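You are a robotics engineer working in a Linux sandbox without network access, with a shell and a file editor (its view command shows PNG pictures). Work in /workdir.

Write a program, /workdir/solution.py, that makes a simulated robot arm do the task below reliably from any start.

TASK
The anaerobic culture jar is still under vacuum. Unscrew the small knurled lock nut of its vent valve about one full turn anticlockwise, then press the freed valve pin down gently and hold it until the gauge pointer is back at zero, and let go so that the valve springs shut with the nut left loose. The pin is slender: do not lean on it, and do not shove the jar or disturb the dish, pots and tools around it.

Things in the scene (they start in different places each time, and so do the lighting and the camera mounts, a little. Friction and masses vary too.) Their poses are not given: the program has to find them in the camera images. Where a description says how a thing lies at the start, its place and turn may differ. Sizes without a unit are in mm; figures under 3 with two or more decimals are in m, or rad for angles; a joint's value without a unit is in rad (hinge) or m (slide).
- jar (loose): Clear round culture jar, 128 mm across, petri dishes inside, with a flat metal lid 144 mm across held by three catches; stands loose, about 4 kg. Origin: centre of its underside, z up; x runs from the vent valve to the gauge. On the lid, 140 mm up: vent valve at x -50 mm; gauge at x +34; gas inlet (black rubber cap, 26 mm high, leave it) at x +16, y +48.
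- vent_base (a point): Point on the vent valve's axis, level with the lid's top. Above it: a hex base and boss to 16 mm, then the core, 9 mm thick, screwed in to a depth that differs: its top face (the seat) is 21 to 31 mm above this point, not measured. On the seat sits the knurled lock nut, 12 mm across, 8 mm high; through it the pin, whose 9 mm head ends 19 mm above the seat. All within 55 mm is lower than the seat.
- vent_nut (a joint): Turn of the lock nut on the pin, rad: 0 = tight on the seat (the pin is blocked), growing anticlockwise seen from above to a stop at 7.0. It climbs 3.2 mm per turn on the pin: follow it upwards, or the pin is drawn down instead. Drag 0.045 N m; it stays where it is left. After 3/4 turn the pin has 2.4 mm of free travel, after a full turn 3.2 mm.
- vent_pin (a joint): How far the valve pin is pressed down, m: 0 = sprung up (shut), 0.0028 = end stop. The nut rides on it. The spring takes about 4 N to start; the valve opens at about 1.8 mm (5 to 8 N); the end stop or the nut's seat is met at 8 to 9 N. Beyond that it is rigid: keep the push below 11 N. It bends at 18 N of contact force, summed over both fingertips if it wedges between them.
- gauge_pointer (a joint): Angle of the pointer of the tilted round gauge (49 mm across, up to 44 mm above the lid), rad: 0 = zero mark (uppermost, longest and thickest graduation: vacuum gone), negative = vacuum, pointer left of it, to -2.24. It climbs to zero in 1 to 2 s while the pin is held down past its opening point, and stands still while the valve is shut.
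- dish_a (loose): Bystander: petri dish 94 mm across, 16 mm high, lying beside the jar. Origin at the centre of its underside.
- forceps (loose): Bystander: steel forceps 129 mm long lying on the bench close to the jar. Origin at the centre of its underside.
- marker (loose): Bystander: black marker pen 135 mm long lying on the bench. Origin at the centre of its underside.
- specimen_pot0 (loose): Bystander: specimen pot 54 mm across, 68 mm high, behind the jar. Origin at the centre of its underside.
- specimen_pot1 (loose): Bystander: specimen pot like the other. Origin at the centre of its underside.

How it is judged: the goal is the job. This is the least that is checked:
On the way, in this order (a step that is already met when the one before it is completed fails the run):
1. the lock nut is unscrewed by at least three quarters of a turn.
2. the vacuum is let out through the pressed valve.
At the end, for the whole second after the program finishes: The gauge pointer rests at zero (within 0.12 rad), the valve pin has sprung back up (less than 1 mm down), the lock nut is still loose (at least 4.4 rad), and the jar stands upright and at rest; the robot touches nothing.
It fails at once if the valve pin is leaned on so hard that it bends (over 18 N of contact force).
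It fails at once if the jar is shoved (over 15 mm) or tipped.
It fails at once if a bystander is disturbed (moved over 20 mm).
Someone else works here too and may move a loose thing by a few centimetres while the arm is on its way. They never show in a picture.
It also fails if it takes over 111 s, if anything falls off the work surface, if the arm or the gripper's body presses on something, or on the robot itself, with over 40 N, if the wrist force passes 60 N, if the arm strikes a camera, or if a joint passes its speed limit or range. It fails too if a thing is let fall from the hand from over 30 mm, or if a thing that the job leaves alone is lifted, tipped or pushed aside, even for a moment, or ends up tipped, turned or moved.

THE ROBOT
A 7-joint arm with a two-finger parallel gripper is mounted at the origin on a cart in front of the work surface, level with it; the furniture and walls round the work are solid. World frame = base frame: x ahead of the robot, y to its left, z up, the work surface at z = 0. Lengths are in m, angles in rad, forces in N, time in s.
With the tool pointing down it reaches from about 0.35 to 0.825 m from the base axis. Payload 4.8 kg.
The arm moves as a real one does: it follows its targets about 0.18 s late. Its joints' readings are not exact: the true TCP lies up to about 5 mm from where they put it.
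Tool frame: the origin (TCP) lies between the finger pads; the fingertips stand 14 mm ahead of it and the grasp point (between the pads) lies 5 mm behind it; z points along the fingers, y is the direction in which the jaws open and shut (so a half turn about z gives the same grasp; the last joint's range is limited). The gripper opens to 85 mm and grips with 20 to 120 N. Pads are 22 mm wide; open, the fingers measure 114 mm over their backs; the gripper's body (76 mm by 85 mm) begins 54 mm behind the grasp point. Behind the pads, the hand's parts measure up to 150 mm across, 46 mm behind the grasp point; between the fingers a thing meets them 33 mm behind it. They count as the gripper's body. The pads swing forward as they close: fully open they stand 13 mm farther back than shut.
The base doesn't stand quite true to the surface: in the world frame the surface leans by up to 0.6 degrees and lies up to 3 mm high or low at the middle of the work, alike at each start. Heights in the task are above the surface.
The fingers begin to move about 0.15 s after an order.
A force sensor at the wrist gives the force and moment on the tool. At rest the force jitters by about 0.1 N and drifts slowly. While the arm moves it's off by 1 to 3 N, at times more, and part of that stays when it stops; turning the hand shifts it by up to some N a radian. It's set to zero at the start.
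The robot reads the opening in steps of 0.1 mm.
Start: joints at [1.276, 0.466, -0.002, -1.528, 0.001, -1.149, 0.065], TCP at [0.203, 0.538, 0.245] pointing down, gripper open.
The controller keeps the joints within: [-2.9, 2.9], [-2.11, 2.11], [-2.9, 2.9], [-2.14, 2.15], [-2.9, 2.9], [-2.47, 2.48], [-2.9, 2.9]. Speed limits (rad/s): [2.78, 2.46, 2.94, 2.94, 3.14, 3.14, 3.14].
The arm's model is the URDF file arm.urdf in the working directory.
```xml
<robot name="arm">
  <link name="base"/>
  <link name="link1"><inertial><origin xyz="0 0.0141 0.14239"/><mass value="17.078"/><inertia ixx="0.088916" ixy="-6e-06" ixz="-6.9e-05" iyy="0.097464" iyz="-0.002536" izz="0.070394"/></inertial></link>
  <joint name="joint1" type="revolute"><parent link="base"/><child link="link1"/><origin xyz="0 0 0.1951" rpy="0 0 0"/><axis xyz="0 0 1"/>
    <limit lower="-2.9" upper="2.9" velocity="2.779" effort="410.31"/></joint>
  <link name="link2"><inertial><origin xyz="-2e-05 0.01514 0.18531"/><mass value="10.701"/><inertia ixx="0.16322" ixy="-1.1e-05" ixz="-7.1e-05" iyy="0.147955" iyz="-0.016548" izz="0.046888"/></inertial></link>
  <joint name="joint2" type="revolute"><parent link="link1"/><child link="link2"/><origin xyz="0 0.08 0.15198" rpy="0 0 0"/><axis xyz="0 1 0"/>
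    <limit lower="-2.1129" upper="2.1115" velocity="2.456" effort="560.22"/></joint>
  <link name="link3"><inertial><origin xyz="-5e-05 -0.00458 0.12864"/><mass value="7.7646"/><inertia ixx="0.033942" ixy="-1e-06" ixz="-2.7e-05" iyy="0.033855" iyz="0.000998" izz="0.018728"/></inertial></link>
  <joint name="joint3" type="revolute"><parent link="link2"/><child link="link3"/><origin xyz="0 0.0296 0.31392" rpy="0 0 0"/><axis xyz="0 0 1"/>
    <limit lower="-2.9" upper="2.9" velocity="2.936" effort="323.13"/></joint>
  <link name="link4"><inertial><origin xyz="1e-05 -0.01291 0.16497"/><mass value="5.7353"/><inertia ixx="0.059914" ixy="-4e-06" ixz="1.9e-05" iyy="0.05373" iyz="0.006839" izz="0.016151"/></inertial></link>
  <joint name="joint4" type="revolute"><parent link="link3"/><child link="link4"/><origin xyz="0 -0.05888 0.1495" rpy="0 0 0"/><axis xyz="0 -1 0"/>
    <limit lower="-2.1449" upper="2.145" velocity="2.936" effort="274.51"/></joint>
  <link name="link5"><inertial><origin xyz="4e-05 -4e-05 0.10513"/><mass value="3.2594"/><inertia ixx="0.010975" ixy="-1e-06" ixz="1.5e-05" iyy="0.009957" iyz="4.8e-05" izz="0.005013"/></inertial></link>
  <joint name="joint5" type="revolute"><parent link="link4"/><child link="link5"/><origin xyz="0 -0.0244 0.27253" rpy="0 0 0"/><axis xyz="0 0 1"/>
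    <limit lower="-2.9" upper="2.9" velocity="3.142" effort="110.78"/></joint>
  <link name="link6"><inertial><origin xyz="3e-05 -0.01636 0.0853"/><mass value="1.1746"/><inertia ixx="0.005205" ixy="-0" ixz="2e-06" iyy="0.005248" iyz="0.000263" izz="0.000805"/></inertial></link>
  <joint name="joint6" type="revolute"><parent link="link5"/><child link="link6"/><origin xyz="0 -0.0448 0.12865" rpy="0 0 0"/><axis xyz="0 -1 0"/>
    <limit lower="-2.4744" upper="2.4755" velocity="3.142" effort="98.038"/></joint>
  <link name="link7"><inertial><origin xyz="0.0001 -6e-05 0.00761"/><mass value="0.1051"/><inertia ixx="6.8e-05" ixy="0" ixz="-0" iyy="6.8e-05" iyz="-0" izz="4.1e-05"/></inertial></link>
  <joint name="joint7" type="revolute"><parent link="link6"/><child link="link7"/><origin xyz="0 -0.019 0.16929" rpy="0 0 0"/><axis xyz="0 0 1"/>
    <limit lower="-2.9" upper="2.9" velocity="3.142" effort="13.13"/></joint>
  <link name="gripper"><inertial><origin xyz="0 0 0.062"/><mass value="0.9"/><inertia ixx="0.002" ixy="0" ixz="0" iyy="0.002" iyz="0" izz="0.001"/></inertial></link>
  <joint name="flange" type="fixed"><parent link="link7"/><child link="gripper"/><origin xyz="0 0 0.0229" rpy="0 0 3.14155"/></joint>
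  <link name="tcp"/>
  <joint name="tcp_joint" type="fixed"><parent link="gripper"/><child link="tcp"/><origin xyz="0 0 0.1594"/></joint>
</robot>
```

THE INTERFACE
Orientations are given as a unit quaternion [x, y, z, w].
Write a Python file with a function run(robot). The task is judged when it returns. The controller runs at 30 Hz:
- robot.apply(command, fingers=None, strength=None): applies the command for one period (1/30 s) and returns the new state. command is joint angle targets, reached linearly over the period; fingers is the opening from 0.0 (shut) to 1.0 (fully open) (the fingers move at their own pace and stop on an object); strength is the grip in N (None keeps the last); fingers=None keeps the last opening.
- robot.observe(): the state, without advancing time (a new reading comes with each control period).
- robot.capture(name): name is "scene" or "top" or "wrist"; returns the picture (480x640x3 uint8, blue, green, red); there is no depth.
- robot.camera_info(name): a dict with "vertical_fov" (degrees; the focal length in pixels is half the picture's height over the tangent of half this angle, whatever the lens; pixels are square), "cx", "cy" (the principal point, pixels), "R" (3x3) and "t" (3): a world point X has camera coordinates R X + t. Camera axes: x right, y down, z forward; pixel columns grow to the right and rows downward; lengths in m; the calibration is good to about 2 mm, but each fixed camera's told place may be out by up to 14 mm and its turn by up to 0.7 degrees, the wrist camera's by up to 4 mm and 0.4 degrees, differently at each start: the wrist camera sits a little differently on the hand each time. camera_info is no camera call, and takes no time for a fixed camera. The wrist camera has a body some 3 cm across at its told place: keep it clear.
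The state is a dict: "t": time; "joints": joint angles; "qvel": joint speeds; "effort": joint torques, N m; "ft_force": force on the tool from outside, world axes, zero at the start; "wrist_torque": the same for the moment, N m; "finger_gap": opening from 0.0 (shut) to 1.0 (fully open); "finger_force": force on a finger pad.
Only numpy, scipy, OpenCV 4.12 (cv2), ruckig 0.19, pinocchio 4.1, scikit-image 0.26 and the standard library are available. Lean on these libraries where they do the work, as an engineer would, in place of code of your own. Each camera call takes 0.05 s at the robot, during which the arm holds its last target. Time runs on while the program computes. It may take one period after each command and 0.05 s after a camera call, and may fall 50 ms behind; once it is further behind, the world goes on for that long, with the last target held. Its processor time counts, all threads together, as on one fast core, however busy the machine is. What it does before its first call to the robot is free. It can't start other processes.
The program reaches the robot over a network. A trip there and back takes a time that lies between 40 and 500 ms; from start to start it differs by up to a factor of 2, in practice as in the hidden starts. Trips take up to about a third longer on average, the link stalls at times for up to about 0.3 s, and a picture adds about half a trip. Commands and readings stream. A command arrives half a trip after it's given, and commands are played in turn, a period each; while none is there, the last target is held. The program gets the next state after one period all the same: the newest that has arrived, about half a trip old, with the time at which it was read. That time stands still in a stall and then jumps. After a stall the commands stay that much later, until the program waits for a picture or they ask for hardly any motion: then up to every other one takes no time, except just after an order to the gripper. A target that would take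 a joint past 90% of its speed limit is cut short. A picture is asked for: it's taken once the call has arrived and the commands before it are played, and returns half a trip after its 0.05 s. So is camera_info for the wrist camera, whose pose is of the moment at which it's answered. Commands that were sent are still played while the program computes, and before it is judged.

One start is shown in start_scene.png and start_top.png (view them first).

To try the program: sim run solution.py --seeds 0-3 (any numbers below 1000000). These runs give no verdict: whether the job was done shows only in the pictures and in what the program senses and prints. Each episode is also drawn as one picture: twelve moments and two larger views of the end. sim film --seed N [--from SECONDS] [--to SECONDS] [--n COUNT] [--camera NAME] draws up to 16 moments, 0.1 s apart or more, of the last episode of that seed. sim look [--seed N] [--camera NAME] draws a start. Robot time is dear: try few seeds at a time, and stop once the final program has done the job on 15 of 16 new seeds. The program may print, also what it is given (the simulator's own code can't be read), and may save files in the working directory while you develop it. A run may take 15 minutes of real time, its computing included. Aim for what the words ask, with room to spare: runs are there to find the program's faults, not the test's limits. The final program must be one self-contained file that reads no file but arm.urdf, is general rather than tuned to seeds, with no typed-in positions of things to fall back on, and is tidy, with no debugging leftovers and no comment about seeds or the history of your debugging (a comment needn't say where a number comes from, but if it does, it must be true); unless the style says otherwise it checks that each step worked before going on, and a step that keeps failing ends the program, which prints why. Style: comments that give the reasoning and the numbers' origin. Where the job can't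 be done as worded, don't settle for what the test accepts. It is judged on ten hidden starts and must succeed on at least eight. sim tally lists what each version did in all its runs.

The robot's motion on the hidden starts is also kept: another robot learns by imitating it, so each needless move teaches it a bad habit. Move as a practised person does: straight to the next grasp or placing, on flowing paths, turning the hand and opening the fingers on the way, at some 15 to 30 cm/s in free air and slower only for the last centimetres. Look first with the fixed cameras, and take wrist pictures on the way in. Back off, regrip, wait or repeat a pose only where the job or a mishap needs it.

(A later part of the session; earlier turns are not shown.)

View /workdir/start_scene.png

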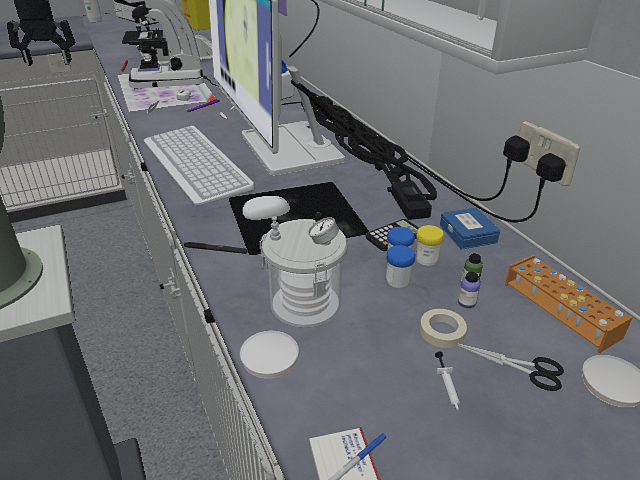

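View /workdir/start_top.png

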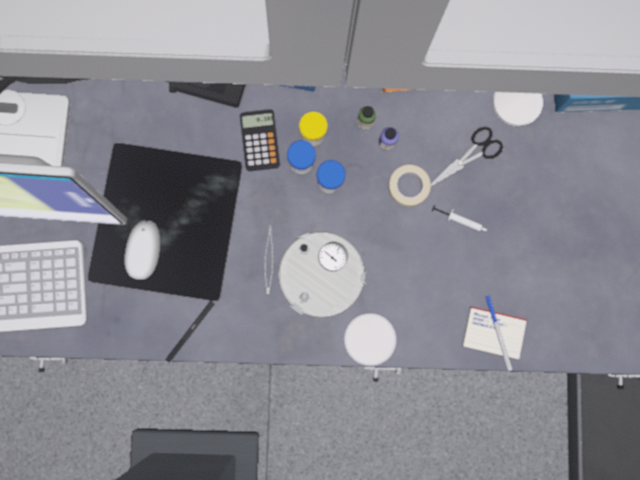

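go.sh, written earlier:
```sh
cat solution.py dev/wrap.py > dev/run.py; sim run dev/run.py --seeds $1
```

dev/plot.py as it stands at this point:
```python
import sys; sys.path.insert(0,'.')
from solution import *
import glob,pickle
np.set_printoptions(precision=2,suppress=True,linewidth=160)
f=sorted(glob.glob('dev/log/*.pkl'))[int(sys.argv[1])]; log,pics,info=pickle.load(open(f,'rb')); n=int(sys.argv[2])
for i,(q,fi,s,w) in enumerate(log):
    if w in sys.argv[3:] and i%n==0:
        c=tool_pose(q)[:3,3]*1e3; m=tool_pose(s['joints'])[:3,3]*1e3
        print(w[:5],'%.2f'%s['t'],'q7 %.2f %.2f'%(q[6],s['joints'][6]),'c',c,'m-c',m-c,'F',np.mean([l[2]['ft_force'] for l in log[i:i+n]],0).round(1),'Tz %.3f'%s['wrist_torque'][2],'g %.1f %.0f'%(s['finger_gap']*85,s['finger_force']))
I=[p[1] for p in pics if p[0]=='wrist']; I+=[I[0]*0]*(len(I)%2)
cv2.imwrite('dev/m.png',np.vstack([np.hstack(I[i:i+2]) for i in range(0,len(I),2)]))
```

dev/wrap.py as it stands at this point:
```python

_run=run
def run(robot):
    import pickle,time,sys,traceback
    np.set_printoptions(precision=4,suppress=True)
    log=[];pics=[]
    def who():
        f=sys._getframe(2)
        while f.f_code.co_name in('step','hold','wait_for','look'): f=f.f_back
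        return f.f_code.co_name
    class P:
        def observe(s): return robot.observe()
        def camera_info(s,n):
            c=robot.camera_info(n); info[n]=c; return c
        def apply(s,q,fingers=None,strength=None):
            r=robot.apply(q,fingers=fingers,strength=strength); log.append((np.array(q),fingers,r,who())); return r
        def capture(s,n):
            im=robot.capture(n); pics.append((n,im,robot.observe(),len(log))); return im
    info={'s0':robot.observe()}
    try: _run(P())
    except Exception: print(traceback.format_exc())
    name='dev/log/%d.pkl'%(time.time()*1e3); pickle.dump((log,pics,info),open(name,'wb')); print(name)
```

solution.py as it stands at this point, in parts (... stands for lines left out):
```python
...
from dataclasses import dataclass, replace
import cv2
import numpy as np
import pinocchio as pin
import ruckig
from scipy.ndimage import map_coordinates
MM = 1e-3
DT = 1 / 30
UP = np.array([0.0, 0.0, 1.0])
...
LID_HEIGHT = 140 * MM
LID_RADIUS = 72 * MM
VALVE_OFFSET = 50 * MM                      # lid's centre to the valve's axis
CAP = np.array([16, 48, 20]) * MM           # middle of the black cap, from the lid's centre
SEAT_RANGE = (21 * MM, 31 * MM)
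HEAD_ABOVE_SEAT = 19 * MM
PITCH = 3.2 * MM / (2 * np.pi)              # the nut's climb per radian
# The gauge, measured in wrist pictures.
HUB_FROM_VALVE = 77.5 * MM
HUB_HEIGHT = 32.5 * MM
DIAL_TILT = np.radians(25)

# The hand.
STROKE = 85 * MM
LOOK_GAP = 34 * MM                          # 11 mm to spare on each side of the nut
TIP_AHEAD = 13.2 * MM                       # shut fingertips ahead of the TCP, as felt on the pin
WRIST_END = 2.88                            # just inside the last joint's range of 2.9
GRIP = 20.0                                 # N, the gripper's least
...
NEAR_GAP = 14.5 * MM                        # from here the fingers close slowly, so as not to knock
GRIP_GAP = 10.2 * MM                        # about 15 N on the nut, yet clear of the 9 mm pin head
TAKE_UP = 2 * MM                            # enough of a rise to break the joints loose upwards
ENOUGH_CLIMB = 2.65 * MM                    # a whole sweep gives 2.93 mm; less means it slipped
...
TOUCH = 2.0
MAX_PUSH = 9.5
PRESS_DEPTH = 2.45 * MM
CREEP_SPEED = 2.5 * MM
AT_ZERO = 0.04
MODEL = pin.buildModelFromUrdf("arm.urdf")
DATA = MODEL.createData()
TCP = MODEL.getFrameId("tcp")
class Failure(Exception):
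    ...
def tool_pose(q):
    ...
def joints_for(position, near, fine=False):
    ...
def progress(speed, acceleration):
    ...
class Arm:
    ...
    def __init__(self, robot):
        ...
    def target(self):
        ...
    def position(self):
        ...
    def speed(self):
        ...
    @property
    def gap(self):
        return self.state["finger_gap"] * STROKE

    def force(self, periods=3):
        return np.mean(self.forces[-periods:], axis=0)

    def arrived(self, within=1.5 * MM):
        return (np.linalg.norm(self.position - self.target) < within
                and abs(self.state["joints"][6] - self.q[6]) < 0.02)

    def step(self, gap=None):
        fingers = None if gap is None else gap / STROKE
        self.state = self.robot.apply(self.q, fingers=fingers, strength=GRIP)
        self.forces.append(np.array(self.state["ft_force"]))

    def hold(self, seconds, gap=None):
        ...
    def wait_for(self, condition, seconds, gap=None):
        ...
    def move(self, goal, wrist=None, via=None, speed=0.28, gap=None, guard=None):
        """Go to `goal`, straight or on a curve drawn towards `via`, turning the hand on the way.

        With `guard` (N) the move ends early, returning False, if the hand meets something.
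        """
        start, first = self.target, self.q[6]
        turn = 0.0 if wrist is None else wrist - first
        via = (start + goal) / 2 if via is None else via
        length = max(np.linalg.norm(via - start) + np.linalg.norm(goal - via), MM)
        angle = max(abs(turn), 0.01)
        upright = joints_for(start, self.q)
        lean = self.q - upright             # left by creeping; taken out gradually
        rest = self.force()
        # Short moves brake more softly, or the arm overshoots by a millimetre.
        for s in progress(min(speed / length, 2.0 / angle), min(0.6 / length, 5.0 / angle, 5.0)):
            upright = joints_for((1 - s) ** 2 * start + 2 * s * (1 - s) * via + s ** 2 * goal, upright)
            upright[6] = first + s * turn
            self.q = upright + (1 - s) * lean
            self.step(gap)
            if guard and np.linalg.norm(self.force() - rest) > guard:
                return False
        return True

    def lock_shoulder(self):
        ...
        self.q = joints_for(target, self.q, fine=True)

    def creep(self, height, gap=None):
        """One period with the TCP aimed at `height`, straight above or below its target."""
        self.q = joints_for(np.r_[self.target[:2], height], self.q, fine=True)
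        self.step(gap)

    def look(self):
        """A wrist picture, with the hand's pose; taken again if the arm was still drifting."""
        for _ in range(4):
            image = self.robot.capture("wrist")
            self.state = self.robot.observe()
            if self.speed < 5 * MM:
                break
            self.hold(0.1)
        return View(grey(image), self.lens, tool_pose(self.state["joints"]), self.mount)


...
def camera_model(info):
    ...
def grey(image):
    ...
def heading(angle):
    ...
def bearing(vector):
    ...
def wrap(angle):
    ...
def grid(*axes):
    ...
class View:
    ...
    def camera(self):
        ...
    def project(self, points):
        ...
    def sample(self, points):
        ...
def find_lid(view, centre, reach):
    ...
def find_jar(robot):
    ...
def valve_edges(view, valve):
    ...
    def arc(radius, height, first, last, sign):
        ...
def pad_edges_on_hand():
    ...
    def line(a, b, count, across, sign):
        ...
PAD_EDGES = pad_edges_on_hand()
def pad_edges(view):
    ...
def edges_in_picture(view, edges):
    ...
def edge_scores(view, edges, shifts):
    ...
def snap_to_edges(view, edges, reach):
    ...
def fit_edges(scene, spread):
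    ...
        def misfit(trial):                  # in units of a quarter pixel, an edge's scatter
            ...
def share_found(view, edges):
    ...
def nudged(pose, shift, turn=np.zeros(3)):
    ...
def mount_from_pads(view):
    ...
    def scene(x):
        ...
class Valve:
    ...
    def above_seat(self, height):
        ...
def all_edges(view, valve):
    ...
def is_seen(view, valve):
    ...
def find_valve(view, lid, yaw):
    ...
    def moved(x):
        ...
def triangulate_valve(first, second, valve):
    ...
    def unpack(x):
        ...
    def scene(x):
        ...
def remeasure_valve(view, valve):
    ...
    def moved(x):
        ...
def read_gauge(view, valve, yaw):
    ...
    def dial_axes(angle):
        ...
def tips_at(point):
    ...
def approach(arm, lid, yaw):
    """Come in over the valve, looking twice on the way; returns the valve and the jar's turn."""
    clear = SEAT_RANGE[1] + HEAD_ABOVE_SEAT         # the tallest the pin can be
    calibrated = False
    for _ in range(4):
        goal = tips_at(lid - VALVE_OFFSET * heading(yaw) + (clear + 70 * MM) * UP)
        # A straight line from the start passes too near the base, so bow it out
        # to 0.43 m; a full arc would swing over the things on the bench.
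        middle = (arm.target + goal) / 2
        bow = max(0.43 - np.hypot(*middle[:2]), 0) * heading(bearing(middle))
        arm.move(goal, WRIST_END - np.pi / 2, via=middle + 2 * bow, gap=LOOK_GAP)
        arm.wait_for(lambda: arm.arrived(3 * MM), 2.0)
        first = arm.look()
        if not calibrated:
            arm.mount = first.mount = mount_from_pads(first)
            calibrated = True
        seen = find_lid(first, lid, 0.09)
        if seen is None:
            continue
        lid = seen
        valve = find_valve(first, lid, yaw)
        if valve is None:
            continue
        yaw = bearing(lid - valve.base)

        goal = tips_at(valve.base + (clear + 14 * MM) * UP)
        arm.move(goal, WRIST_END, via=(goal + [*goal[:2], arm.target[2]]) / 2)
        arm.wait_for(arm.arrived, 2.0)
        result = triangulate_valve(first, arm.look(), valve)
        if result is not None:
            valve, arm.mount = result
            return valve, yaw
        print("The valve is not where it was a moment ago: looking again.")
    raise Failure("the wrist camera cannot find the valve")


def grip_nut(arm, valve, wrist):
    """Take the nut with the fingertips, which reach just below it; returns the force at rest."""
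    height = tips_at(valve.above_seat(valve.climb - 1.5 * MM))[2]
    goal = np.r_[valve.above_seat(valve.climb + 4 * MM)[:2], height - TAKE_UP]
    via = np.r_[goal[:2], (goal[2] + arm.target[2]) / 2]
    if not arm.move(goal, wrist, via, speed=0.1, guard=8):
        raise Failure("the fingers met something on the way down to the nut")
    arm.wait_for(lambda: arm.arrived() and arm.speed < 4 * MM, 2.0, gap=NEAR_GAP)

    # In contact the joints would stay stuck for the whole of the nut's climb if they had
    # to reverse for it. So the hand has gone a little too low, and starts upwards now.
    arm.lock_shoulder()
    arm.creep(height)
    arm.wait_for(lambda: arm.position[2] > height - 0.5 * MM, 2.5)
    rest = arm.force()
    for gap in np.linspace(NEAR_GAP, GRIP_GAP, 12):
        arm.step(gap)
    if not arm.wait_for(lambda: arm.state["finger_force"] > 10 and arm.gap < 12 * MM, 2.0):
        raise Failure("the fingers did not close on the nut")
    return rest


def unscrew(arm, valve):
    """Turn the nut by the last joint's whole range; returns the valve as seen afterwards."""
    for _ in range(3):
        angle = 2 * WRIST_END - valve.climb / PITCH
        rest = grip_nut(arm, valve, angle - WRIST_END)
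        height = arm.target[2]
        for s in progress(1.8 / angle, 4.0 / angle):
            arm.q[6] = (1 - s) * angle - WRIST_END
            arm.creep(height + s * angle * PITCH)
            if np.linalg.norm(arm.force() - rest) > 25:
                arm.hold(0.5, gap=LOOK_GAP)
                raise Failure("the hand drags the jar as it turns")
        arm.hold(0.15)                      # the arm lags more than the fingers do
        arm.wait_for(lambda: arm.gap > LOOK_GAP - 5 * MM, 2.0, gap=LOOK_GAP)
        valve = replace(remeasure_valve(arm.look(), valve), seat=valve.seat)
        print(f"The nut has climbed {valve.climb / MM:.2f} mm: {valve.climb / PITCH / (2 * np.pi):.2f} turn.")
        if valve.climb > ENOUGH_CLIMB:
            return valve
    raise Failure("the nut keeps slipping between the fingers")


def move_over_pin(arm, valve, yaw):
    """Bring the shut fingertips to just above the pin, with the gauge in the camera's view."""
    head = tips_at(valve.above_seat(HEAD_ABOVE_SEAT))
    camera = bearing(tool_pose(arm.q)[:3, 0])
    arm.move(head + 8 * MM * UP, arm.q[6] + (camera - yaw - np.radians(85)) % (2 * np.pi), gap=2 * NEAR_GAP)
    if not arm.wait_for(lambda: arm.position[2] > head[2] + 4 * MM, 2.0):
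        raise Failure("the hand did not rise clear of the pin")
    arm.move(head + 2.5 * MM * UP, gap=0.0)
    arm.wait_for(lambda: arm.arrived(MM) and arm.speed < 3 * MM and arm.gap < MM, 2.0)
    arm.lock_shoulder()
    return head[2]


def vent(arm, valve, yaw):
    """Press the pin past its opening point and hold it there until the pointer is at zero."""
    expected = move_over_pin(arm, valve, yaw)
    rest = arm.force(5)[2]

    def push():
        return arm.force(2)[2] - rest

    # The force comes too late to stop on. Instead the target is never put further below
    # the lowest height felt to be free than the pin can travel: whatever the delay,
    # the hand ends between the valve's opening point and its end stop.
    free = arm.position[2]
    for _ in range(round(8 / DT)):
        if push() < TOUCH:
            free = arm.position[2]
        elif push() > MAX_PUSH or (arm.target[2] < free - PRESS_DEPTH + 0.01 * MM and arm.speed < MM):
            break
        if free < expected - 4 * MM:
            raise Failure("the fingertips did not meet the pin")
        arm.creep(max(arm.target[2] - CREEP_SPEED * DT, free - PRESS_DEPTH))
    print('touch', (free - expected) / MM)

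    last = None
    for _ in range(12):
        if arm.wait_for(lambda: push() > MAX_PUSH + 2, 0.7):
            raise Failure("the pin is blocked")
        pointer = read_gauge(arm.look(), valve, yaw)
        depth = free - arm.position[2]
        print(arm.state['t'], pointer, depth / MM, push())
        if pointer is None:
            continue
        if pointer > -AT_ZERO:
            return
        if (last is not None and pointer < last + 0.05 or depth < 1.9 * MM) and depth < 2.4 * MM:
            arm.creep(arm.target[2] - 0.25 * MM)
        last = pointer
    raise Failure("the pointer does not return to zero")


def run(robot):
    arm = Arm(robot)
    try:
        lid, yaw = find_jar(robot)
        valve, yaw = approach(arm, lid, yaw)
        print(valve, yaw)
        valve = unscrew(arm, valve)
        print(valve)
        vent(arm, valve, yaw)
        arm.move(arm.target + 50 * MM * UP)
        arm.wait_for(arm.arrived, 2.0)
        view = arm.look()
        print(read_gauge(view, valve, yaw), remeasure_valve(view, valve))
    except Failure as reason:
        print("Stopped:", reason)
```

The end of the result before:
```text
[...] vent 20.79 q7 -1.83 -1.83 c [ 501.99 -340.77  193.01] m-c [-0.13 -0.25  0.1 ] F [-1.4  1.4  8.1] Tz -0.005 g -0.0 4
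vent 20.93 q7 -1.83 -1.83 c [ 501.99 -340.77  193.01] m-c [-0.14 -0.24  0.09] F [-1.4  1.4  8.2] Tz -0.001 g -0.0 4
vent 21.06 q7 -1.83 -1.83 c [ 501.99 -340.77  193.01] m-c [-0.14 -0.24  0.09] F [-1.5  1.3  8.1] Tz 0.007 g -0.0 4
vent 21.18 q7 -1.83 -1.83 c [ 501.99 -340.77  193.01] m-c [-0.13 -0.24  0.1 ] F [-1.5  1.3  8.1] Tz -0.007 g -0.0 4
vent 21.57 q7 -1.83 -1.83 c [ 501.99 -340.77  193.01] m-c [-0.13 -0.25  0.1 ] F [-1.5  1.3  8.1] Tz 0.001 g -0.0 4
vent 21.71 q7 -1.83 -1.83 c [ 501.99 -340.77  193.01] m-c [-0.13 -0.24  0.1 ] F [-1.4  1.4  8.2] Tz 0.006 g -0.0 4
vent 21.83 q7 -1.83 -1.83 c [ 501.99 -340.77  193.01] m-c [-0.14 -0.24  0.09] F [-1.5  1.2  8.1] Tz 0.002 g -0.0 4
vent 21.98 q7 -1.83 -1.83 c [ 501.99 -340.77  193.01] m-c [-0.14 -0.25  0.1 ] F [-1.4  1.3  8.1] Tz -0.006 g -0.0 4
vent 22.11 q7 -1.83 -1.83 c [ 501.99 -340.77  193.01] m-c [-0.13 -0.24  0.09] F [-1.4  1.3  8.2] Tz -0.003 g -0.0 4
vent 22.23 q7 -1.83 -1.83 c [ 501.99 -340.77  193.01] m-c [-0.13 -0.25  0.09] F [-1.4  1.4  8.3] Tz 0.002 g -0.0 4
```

```bash
cd /workdir; cat > dev/tp.py <<'E'
import sys; sys.path.insert(0,'.')
from solution import *
import glob,pickle
P=[];n=int(sys.argv[1])
for f in sorted(glob.glob('dev/log/*.pkl'))[-n:]:
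    log,pics,info=pickle.load(open(f,'rb'))
    i0=[i for i,l in enumerate(log) if l[3]=='grip_nut']
    if not i0: continue
    L=log[i0[0]:]; t=np.array([l[2]['t'] for l in L]); t0,t1=t[0],t[0]+max(17,t[-1]-t[0])
    C=np.array([tool_pose(l[0])[:3,3] for l in L])*1e3; Q=np.array([tool_pose(l[2]['joints'])[:3,3] for l in L])*1e3; F=np.array([l[2]['ft_force'] for l in L]); F-=F[5:10].mean(0)
    q7=np.array([l[2]['joints'][6] for l in L]); g=np.array([l[2]['finger_gap']*85 for l in L])
    def panel(ys,name,lim,H=125,W=1400,gr=()):
        im=np.full((H,W,3),255,np.uint8); lo,hi=lim; X=lambda t:((t-t0)/(t1-t0)*W); Y=lambda y:(H-(y-lo)/(hi-lo)*H)
        for k in range(int(t0)+1,int(t1)+1): cv2.line(im,(int(X(k)),0),(int(X(k)),H),(225,)*3); cv2.putText(im,str(k),(int(X(k)),H-3),0,.35,(120,)*3)
        for k in gr: cv2.line(im,(0,int(Y(k))),(W,int(Y(k))),(215,)*3); cv2.putText(im,str(k),(W-20,int(Y(k))),0,.3,(120,)*3)
        for y,c in zip(ys,[(255,0,0),(0,0,255),(0,150,0),(0,0,0)]): cv2.polylines(im,[np.c_[X(t),Y(y).clip(-9,H+9)].astype(np.int32)],False,c,1,cv2.LINE_AA)
        cv2.putText(im,name,(3,12),0,.4,(0,0,0)); im[-1]=0; return im
    z0=C[0,2]; z=lambda a:np.where(a-z0>12,a-z0-19,a-z0)
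    P.append(panel([z(C[:,2]),z(Q[:,2]),(2.88-q7)*PITCH*1e3+2,g/5],f[-10:]+' z cmd,meas,thread,gap/5',(-2,12),gr=range(0,12,2)))
    P.append(panel(list(F.T),'F',(-14,14),gr=(-10,-5,0,5,11)))
cv2.imwrite('dev/m.png',np.vstack(P))
E
python3 dev/tp.py 1
```

View /workdir/dev/m.png

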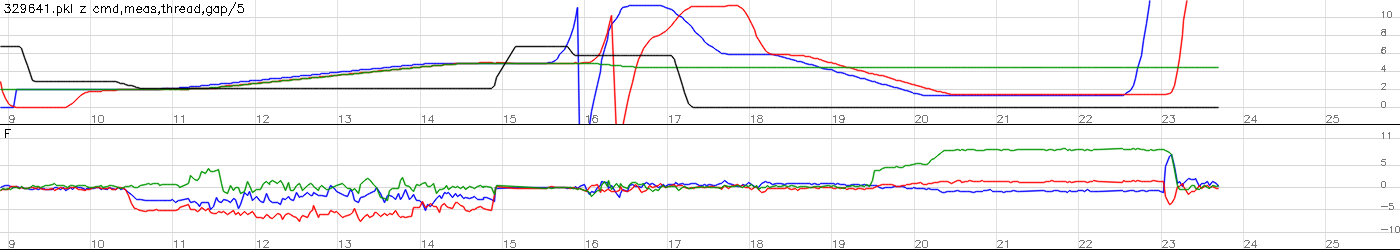

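```bash
cd /workdir; cat > dev/t5.py <<'E'
import sys; sys.path.insert(0,'.')
from solution import *
import solution,glob,pickle
np.set_printoptions(precision=3,suppress=True)
log,pics,info=pickle.load(open(sorted(glob.glob('dev/log/*.pkl'))[-1],'rb'))
K,T=camera_model(info['wrist']); H=np.linalg.inv(tool_pose(info['s0']['joints']))@T
W=[View(grey(p[1]),K,tool_pose(p[2]['joints']),H) for p in pics if p[0]=='wrist']; print(len(W))
H=mount_from_pads(W[0])
for w in W: w.mount=H
v=Valve(np.array([.5024,-.341,.1381]),.0248,UP); T=[]
for tilt in (20,25,30,35):
    solution.DIAL_TILT=a=np.radians(tilt); print(tilt,[read_gauge(w,v,-.19) for w in W[-3:]]); r=[]
    for w in (W[0],W[-2],W[-1]):
        sp=np.arange(-130,131)*.25e-3; ax=np.array([np.cos(a)*heading(-.19)+np.sin(a)*UP,heading(-.19-np.pi/2)])
        r.append(np.nan_to_num(w.sample(v.base+.0775*heading(-.19)+.0325*UP+grid(-sp,sp)@ax)))
    T.append(np.vstack(r))
cv2.imwrite('dev/m.png',np.hstack(T))
E
python3 dev/t5.py
```

View /workdir/dev/m.png

```text
8
20 [np.float64(-0.10031018876599665), np.float64(0.0873772202037521), np.float64(0.06620307632535223)]
25 [np.float64(-0.1445149023104707), np.float64(0.041006682867010216), np.float64(0.03052501482219812)]
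30 [np.float64(-0.18563175210353558), np.float64(-0.004230485415831507), np.float64(-0.005682950449918962)]
35 [np.float64(-0.23075671191437266), np.float64(-0.04886662336981833), np.float64(-0.04202300203206272)]
[ WARN:0@0.355] global loadsave.cpp:1063 imwrite_ Unsupported depth image for selected encoder is fallbacked to CV_8U.
```

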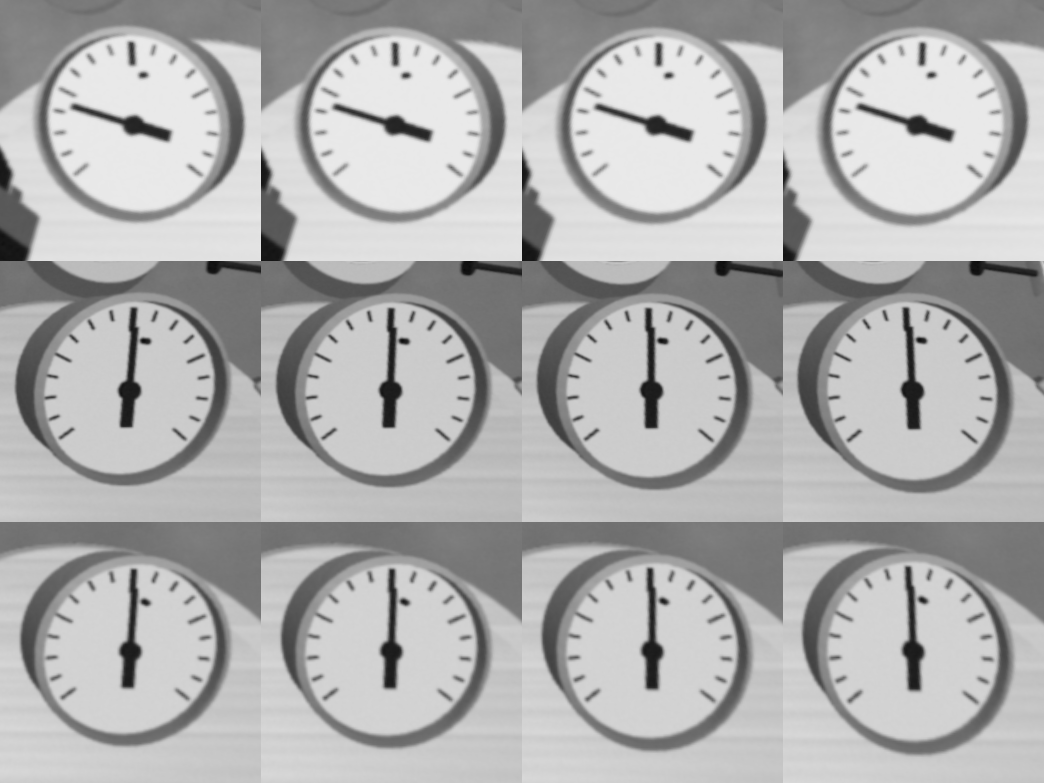

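```bash
cd /workdir; python3 - <<'E'
s=open('solution.py').read()
def between(a,b,new):
    global s
    i=s.index(a); j=s.index(b,i) if b else len(s); s=s[:i]+new+s[j:]
def rep(a,b):
    global s
    assert a in s,a; s=s.replace(a,b)
rep("np.radians(25)","np.radians(30)")
between("    def arrived","    def step",'''    def arrived(self, within=1.5 * MM):
        return (np.linalg.norm(self.position - self.target) < within and self.speed < 4 * MM
                and abs(self.state["joints"][6] - self.q[6]) < 0.02)

''')
rep('''        for s in progress(min(speed / length, 2.0 / angle), min(0.6 / length, 5.0 / angle, 5.0)):
''','''        acceleration = np.clip(5 * length, 0.1, 0.6)
        for s in progress(min(speed / length, 2.0 / angle), min(acceleration / length, 5.0 / angle)):
''')
rep("lambda: arm.arrived() and arm.speed < 4 * MM, 2.0","arm.arrived, 2.0")
rep("    def look(self):",'''    def lift_off(self):
        """Rise 5 cm. The shoulder leads: otherwise the wrist, which breaks loose
        soonest, would first drag the fingertips sideways over what they rest on."""
        for _ in range(5):
            self.q[1] -= 0.003              # reversing the shoulder takes about 0.009 rad
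            self.step()
        self.move(self.target + 45 * MM * UP)

    def look(self):''')
between("def move_over_pin",None,'''def move_over_pin(arm, valve, yaw):
    """Bring the shut fingertips to just above the pin; returns the TCP's height for touching it."""
    head = tips_at(valve.above_seat(HEAD_ABOVE_SEAT))
    rest = arm.force()[2]
    # With the camera a little less than a quarter turn from the gauge, the dial is in full view.
    camera = bearing(tool_pose(arm.q)[:3, 0])
    turn = wrap(camera - yaw - np.radians(85))
    arm.move(head + 8 * MM * UP, max(arm.q[6] + turn, -WRIST_END))
    if not arm.wait_for(lambda: arm.position[2] > head[2] + 3 * MM, 2.0):
        raise Failure("the hand did not rise clear of the pin")
    arm.move(head + 2.5 * MM * UP, gap=0.0)
    arm.wait_for(lambda: arm.arrived(MM) and arm.gap < MM, 2.0)
    if arm.force()[2] - rest > 3:
        raise Failure("the fingertips met the pin higher up than it was seen")
    arm.lock_shoulder()
    return head[2]


def vent(arm, valve, yaw):
    """Press the pin past its opening point and hold it there until the pointer is at zero."""
    expected = move_over_pin(arm, valve, yaw)
    rest = arm.force(4)[2]

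    def push():
        return arm.force(2)[2] - rest

    # The force comes too late to stop on. Instead the target is never put further below
    # the last height felt to be free than the pin can travel: whatever the delay,
    # the hand ends between the valve's opening point and its end stop.
    free = arm.position[2]
    for _ in range(round(8 / DT)):
        at_depth = arm.target[2] < free - PRESS_DEPTH + 0.01 * MM and arm.speed < MM
        if push() < TOUCH:
            free = arm.position[2]
        elif at_depth or push() > MAX_PUSH:
            break
        if free < expected - 4 * MM:
            raise Failure("the fingertips did not meet the pin")
        arm.creep(max(arm.target[2] - CREEP_SPEED * DT, free - PRESS_DEPTH))

    last, pause = -np.inf, 1.3              # the pointer needs 1 to 2 s
    for _ in range(15):
        if arm.wait_for(lambda: push() > 12, pause):
            raise Failure("the pin is blocked")
        pointer, pause = read_gauge(arm.look(), valve, yaw), 0.4
        if pointer is None:
            continue
        depth = free - arm.position[2]
        if pointer > -AT_ZERO:
            print(f"The pin is {depth / MM:.2f} mm down with {push():.1f} N and the vacuum is gone.")
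            return
        if pointer < last + 0.05 and depth < PRESS_DEPTH and push() < MAX_PUSH:
            arm.creep(arm.target[2] - 0.2 * MM)     # the valve has not opened yet
        last = pointer
    raise Failure("the pointer is not seen to return to zero")


def check_result(arm, valve, yaw):
    """One picture from above: pointer at zero, pin back up, nut still loose."""
    arm.wait_for(lambda: arm.arrived(3 * MM), 2.0)
    view = arm.look()
    pointer, now = read_gauge(view, valve, yaw), remeasure_valve(view, valve)
    if pointer is None or abs(pointer) > 0.1:
        raise Failure("the pointer does not rest at zero")
    if valve.seat - now.seat > MM:          # the seat's height is judged from the pin's head
        raise Failure("the pin has not sprung back")
    if now.climb < 0.75 * 2 * np.pi * PITCH:
        raise Failure("the nut is no longer loose")
    print(f"Done: pointer at {pointer:+.2f} rad, pin up, nut {now.climb / MM:.2f} mm off its seat.")


def run(robot):
    arm = Arm(robot)
    try:
        valve, yaw = approach(arm, *find_jar(robot))
        try:
            valve = unscrew(arm, valve)
            vent(arm, valve, yaw)
        finally:
            if arm.gap > 5 * MM:            # only after a failure: the nut may be in the hand
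                arm.wait_for(lambda: arm.gap > LOOK_GAP - 5 * MM, 2.0, gap=LOOK_GAP)
            arm.lift_off()
        check_result(arm, valve, yaw)
    except Failure as reason:
        print("Stopped:", reason)
''')
rep("                arm.hold(0.5, gap=LOOK_GAP)\n","")
rep('''        print(f"The nut has climbed {valve.climb / MM:.2f} mm: {valve.climb / PITCH / (2 * np.pi):.2f} turn.")''','''        turns = valve.climb / PITCH / (2 * np.pi)
        print(f"The nut has climbed {valve.climb / MM:.2f} mm, which is {turns:.2f} turn.")''')
open('solution.py','w').write(s)
w=open('dev/wrap.py').read()
w=w.replace("_run=run\n",'''_run=run
def _spy(name,fmt):
    f=globals()[name]
    def g(*a):
        r=f(*a); print('  ',name,fmt(a,r)); return r
    globals()[name]=g
_spy('find_jar',lambda a,r:(r[0][:2],round(float(r[1]),2)))
_spy('find_valve',lambda a,r:r and (a[1][:2],'r',round(float(np.linalg.norm(a[1]-r.base))*1e3,1),'yaw',round(float(bearing(a[1]-r.base)),2),[round(float(share_found(a[0],e)),2) for e in valve_edges(a[0],r).values()]))
_spy('triangulate_valve',lambda a,r:r and ((r[0].base-a[2].base)*1e3,round(float(r[0].seat)*1e3,1),[round(float(share_found(a[1],e)),2) for e in valve_edges(a[1],r[0]).values()]))
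_spy('remeasure_valve',lambda a,r:((r.base-a[1].base)*1e3,round(float(r.seat-a[1].seat)*1e3,2),[round(float(share_found(a[0],e)),2) for e in valve_edges(a[0],r).values()]))
_spy('read_gauge',lambda a,r:r and round(float(r),3))
_m=move_over_pin
_exp=[]
def move_over_pin(*a):
    _exp.append(_m(*a)); return _exp[-1]
''').replace("precision=4","precision=3").replace("    name=",'''    V=[l[2] for l in log if l[3]=='creep' or l[3]=='vent']; V=[s for s in V if s['finger_gap']<.02]
    if V:
        c=[s for s in V if s['ft_force'][2]-V[0]['ft_force'][2]>2]
        if c: print('   touch err %.2f maxFz %.1f pics %d trip %.2f'%((tool_pose(c[0]['joints'])[2,3]-_exp[0])*1e3,max(s['ft_force'][2] for s in V)-V[0]['ft_force'][2],len(pics),pics[0][2]['t']/2))
    name=''')
open('dev/wrap.py','w').write(w)
E
sh dev/go.sh 4-7; python3 dev/tp.py 4
```

View /workdir/dev/m.png

```text
seed 4: ran (25.48 s, 0.12 s of it while the program computed)
  peaks (forces smoothed over 0.04 s; joint_speed as a share of its limit): {'wrist_N': 10.46, 'joint_speed': 0.62}
  printed:
       find_jar (array([ 0.547, -0.326]), 0.3)
       find_valve (array([ 0.565, -0.332]), 'r', 51.4, 'yaw', 0.32, [1.0, 1.0, 1.0])
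       triangulate_valve (array([-0.695,  1.076, -0.605]), 25.4, [1.0, 1.0, 1.0])
       remeasure_valve (array([-0.151,  0.402, -0.105]), -0.07, [1.0, 1.0, 1.0])
    The nut has climbed 2.95 mm, which is 0.92 turn.
       read_gauge -0.222
       read_gauge 0.011
    The pin is 2.42 mm down with 8.5 N and the vacuum is gone.
       read_gauge -0.016
       remeasure_valve (array([ 0.694, -0.122,  0.062]), 0.16, [1.0, 1.0, 1.0])
    Done: pointer at -0.02 rad, pin up, nut 2.77 mm off its seat.
       touch err -0.56 maxFz 8.5 pics 7 trip 0.15
    dev/log/1799215441308.pkl
seed 5: ran (27.45 s, 0.12 s of it while the program computed)
  peaks (forces smoothed over 0.04 s; joint_speed as a share of its limit): {'wrist_N': 9.79, 'joint_speed': 0.62}
  printed:
       find_jar (array([ 0.564, -0.277]), -0.27)
       find_valve (array([ 0.57 , -0.275]), 'r', 49.9, 'yaw', -0.25, [1.0, 1.0, 1.0])
       triangulate_valve (array([-0.493,  1.235, -0.919]), 24.6, [1.0, 1.0, 1.0])
       remeasure_valve (array([ 0.023,  0.461, -0.034]), -0.02, [1.0, 1.0, 1.0])
    The nut has climbed 2.93 mm, which is 0.92 turn.
       read_gauge 0.016
    The pin is 2.33 mm down with 8.4 N and the vacuum is gone.
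       read_gauge 0.017
       remeasure_valve (array([ 1.01 , -0.002,  0.063]), 0.22, [1.0, 1.0, 1.0])
    Done: pointer at +0.02 rad, pin up, nut 2.82 mm off its seat.
       touch err -0.45 maxFz 8.5 pics 6 trip 0.32
    dev/log/1799215447328.pkl
seed 6: ran (27.7 s)
  peaks (forces smoothed over 0.04 s; joint_speed as a share of its limit): {'wrist_N': 8.64, 'joint_speed': 0.63}
  printed:
       find_jar (array([ 0.519, -0.301]), 0.55)
       find_valve (array([ 0.527, -0.295]), 'r', 51.8, 'yaw', 0.58, [1.0, 1.0, 1.0])
       triangulate_valve (array([ 0.116,  1.304, -1.748]), 30.7, [1.0, 1.0, 1.0])
       remeasure_valve (array([-0.057,  0.146, -0.005]), 0.08, [1.0, 1.0, 1.0])
    The nut has climbed 2.88 mm, which is 0.90 turn.
       read_gauge -0.005
    The pin is 2.42 mm down with 8.4 N and the vacuum is gone.
       read_gauge 0.0
       remeasure_valve (array([ 0.374, -0.214,  0.094]), 0.26, [1.0, 1.0, 1.0])
    Done: pointer at +0.00 rad, pin up, nut 2.74 mm off its seat.
       touch err 0.12 maxFz 8.5 pics 7 trip 0.25
    dev/log/1799215441872.pkl
seed 7: ran (25.62 s, 0.07 s of it while the program computed)
  peaks (forces smoothed over 0.04 s; joint_speed as a share of its limit): {'wrist_N': 10.64, 'joint_speed': 0.63}
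  printed:
       find_jar (array([ 0.552, -0.265]), -0.34)
       find_valve (array([ 0.558, -0.263]), 'r', 50.9, 'yaw', -0.32, [1.0, 1.0, 1.0])
       triangulate_valve (array([ 0.024,  1.125, -1.706]), 30.6, [1.0, 1.0, 1.0])
       remeasure_valve (array([0.111, 0.311, 0.009]), 0.14, [1.0, 1.0, 1.0])
    The nut has climbed 2.95 mm, which is 0.92 turn.
       read_gauge 0.011
    The pin is 2.49 mm down with 8.7 N and the vacuum is gone.
       read_gauge 0.003
       remeasure_valve (array([ 0.812, -0.052,  0.055]), 0.25, [1.0, 1.0, 1.0])
    Done: pointer at +0.00 rad, pin up, nut 2.82 mm off its seat.
       touch err 0.19 maxFz 8.6 pics 7 trip 0.20
    dev/log/1799215439971.pkl
seed 4 drawn, picture: /workdir/pics/film_10_4.png
seed 5 drawn, picture: /workdir/pics/film_10_5.png
seed 6 drawn, picture: /workdir/pics/film_10_6.png
seed 7 drawn, picture: /workdir/pics/film_10_7.png
4 run
```

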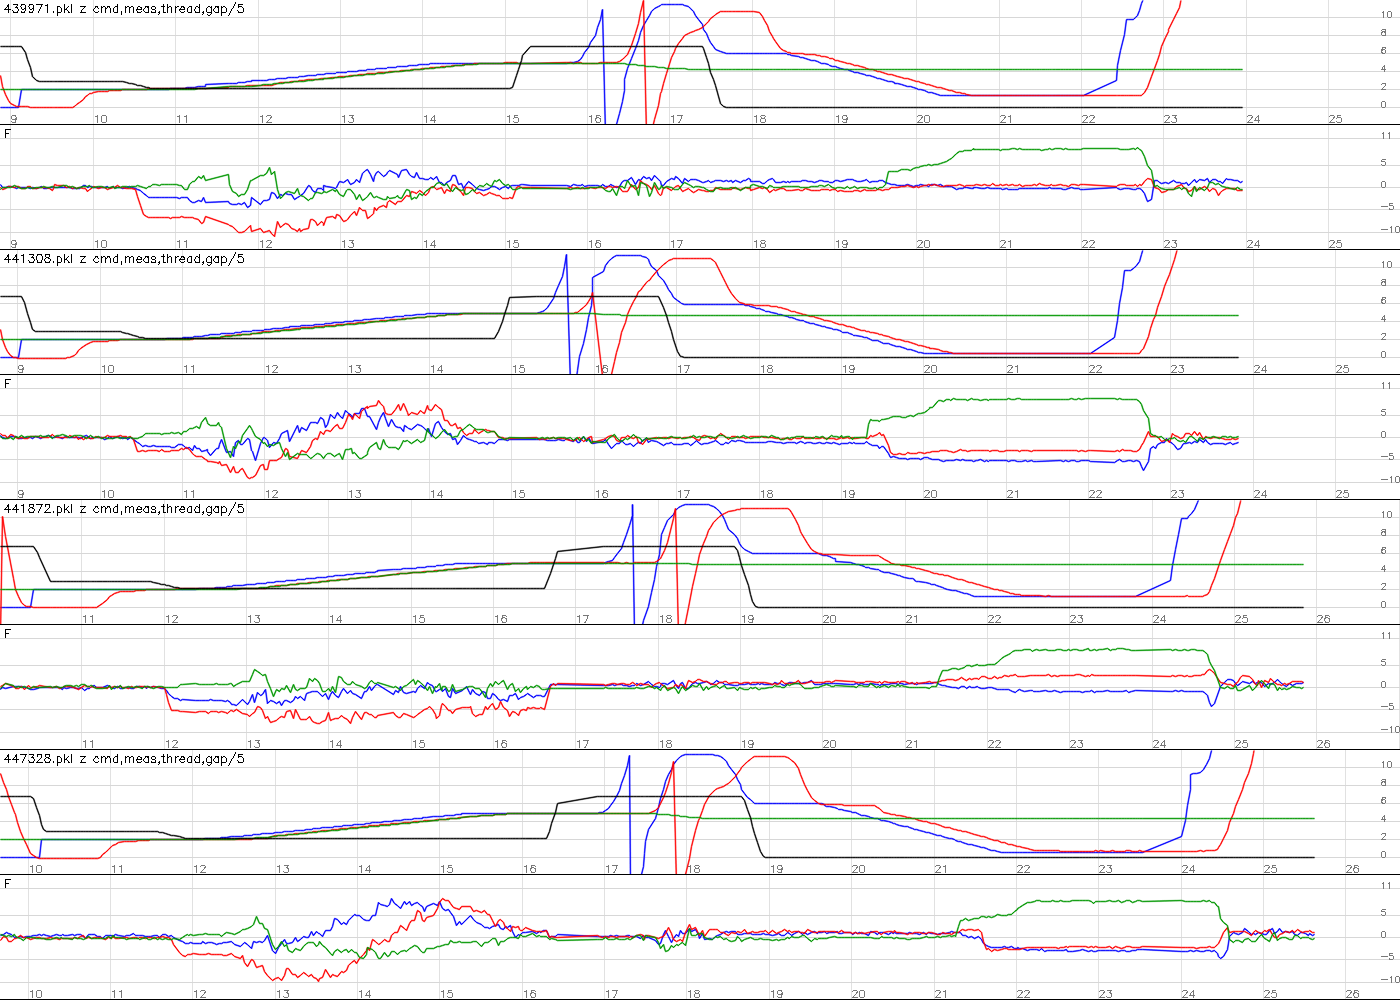

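View /workdir/pics/film_10_6.png

```bash
cd /workdir; cat solution.py dev/wrap.py > dev/fault.py; cat >> dev/fault.py <<'E'

_fj,_fv,_pr=find_jar,find_valve,progress; _n=[0,0]
def find_jar(r):
    lid,yaw=_fj(r); return lid+[-.035,.04,0],yaw+.2
def find_valve(*a):
    v=_fv(*a); _n[0]+=1
    if _n[0]==1 and v: v.base=v.base+[.015,-.02,0]
    return v
def progress(a,b):
    import sys
    p=_pr(a,b)
    if sys._getframe(1).f_code.co_name=='unscrew' and not _n[1]:
        _n[1]=1; return [.6*x for x in p]
    return p
E
sim run dev/fault.py --seeds 8-9; python3 dev/plot.py -1 4; cp dev/m.png dev/m2.png; python3 dev/tp.py 2
```

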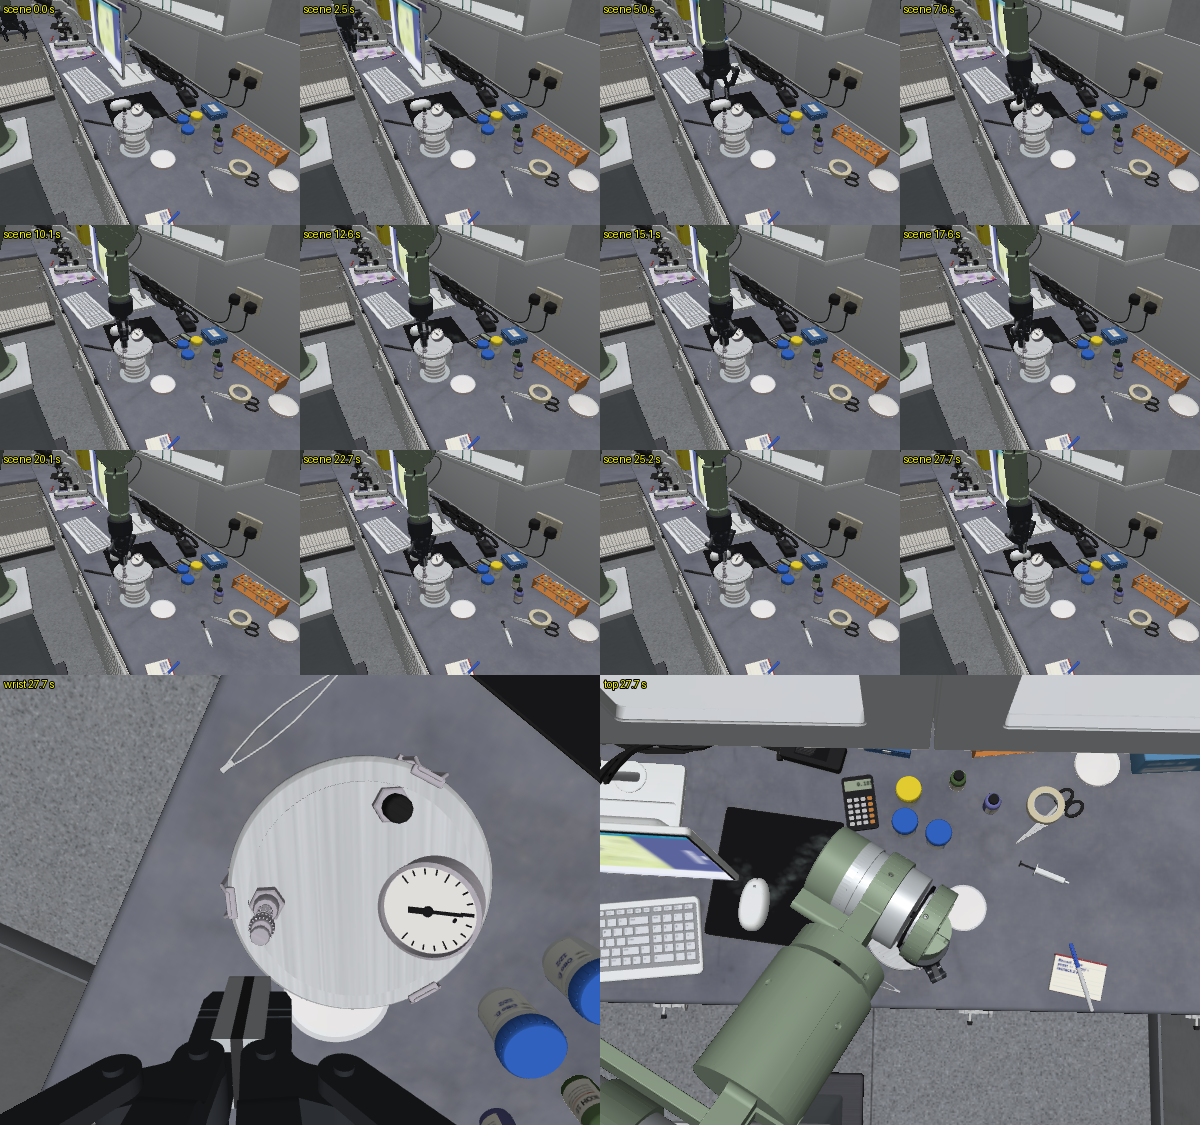

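```text
seed 8: ran (39.97 s)
  peaks (forces smoothed over 0.04 s; joint_speed as a share of its limit): {'wrist_N': 11.71, 'joint_speed': 0.63}
  printed:
       find_jar (array([ 0.522, -0.444]), 0.37)
       find_valve (array([ 0.529, -0.434]), 'r', 51.4, 'yaw', 0.4, [1.0, 1.0, 1.0])
       triangulate_valve None
    The valve is not where it was a moment ago: looking again.
       find_valve (array([ 0.529, -0.434]), 'r', 51.3, 'yaw', 0.41, [1.0, 1.0, 1.0])
       triangulate_valve (array([-0.624,  1.029, -0.968]), 23.2, [1.0, 1.0, 1.0])
       remeasure_valve (array([ 0.696,  0.011, -0.138]), -0.05, [1.0, 1.0, 0.71])
    The nut has climbed 1.86 mm, which is 0.58 turn.
       remeasure_valve (array([ 0.147, -0.339, -0.058]), -0.02, [1.0, 1.0, 1.0])
    The nut has climbed 2.80 mm, which is 0.88 turn.
       read_gauge 0.002
    The pin is 2.36 mm down with 8.2 N and the vacuum is gone.
       read_gauge 0.014
       remeasure_valve (array([-0.34 ,  0.456,  0.066]), 0.07, [1.0, 1.0, 1.0])
    Done: pointer at +0.01 rad, pin up, nut 2.70 mm off its seat.
       touch err -0.27 maxFz 8.5 pics 11 trip 0.24
    dev/log/1799215529326.pkl
seed 9: ran (37.93 s, 0.05 s of it while the program computed)
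  peaks (forces smoothed over 0.04 s; joint_speed as a share of its limit): {'wrist_N': 8.77, 'joint_speed': 0.63}
  printed:
       find_jar (array([ 0.55 , -0.314]), 0.53)
       find_valve (array([ 0.543, -0.318]), 'r', 52.5, 'yaw', 0.52, [1.0, 1.0, 1.0])
       triangulate_valve None
    The valve is not where it was a moment ago: looking again.
       find_valve (array([ 0.543, -0.318]), 'r', 51.9, 'yaw', 0.54, [1.0, 1.0, 1.0])
       triangulate_valve (array([-0.499,  0.963, -0.937]), 23.9, [1.0, 1.0, 1.0])
       remeasure_valve (array([ 0.67 , -0.196, -0.087]), -0.22, [1.0, 1.0, 0.75])
    The nut has climbed 1.92 mm, which is 0.60 turn.
       remeasure_valve (array([-0.371,  0.265, -0.002]), -0.04, [0.96, 1.0, 1.0])
    The nut has climbed 2.78 mm, which is 0.87 turn.
       read_gauge -0.001
    The pin is 2.32 mm down with 8.0 N and the vacuum is gone.
       read_gauge 0.002
       remeasure_valve (array([0.189, 0.056, 0.081]), 0.11, [1.0, 1.0, 1.0])
    Done: pointer at +0.00 rad, pin up, nut 2.61 mm off its seat.
       touch err -0.42 maxFz 8.4 pics 10 trip 0.24
    dev/log/1799215526861.pkl
seed 8 drawn, picture: /workdir/pics/film_12_8.png
seed 9 drawn, picture: /workdir/pics/film_12_9.png
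2 run
```

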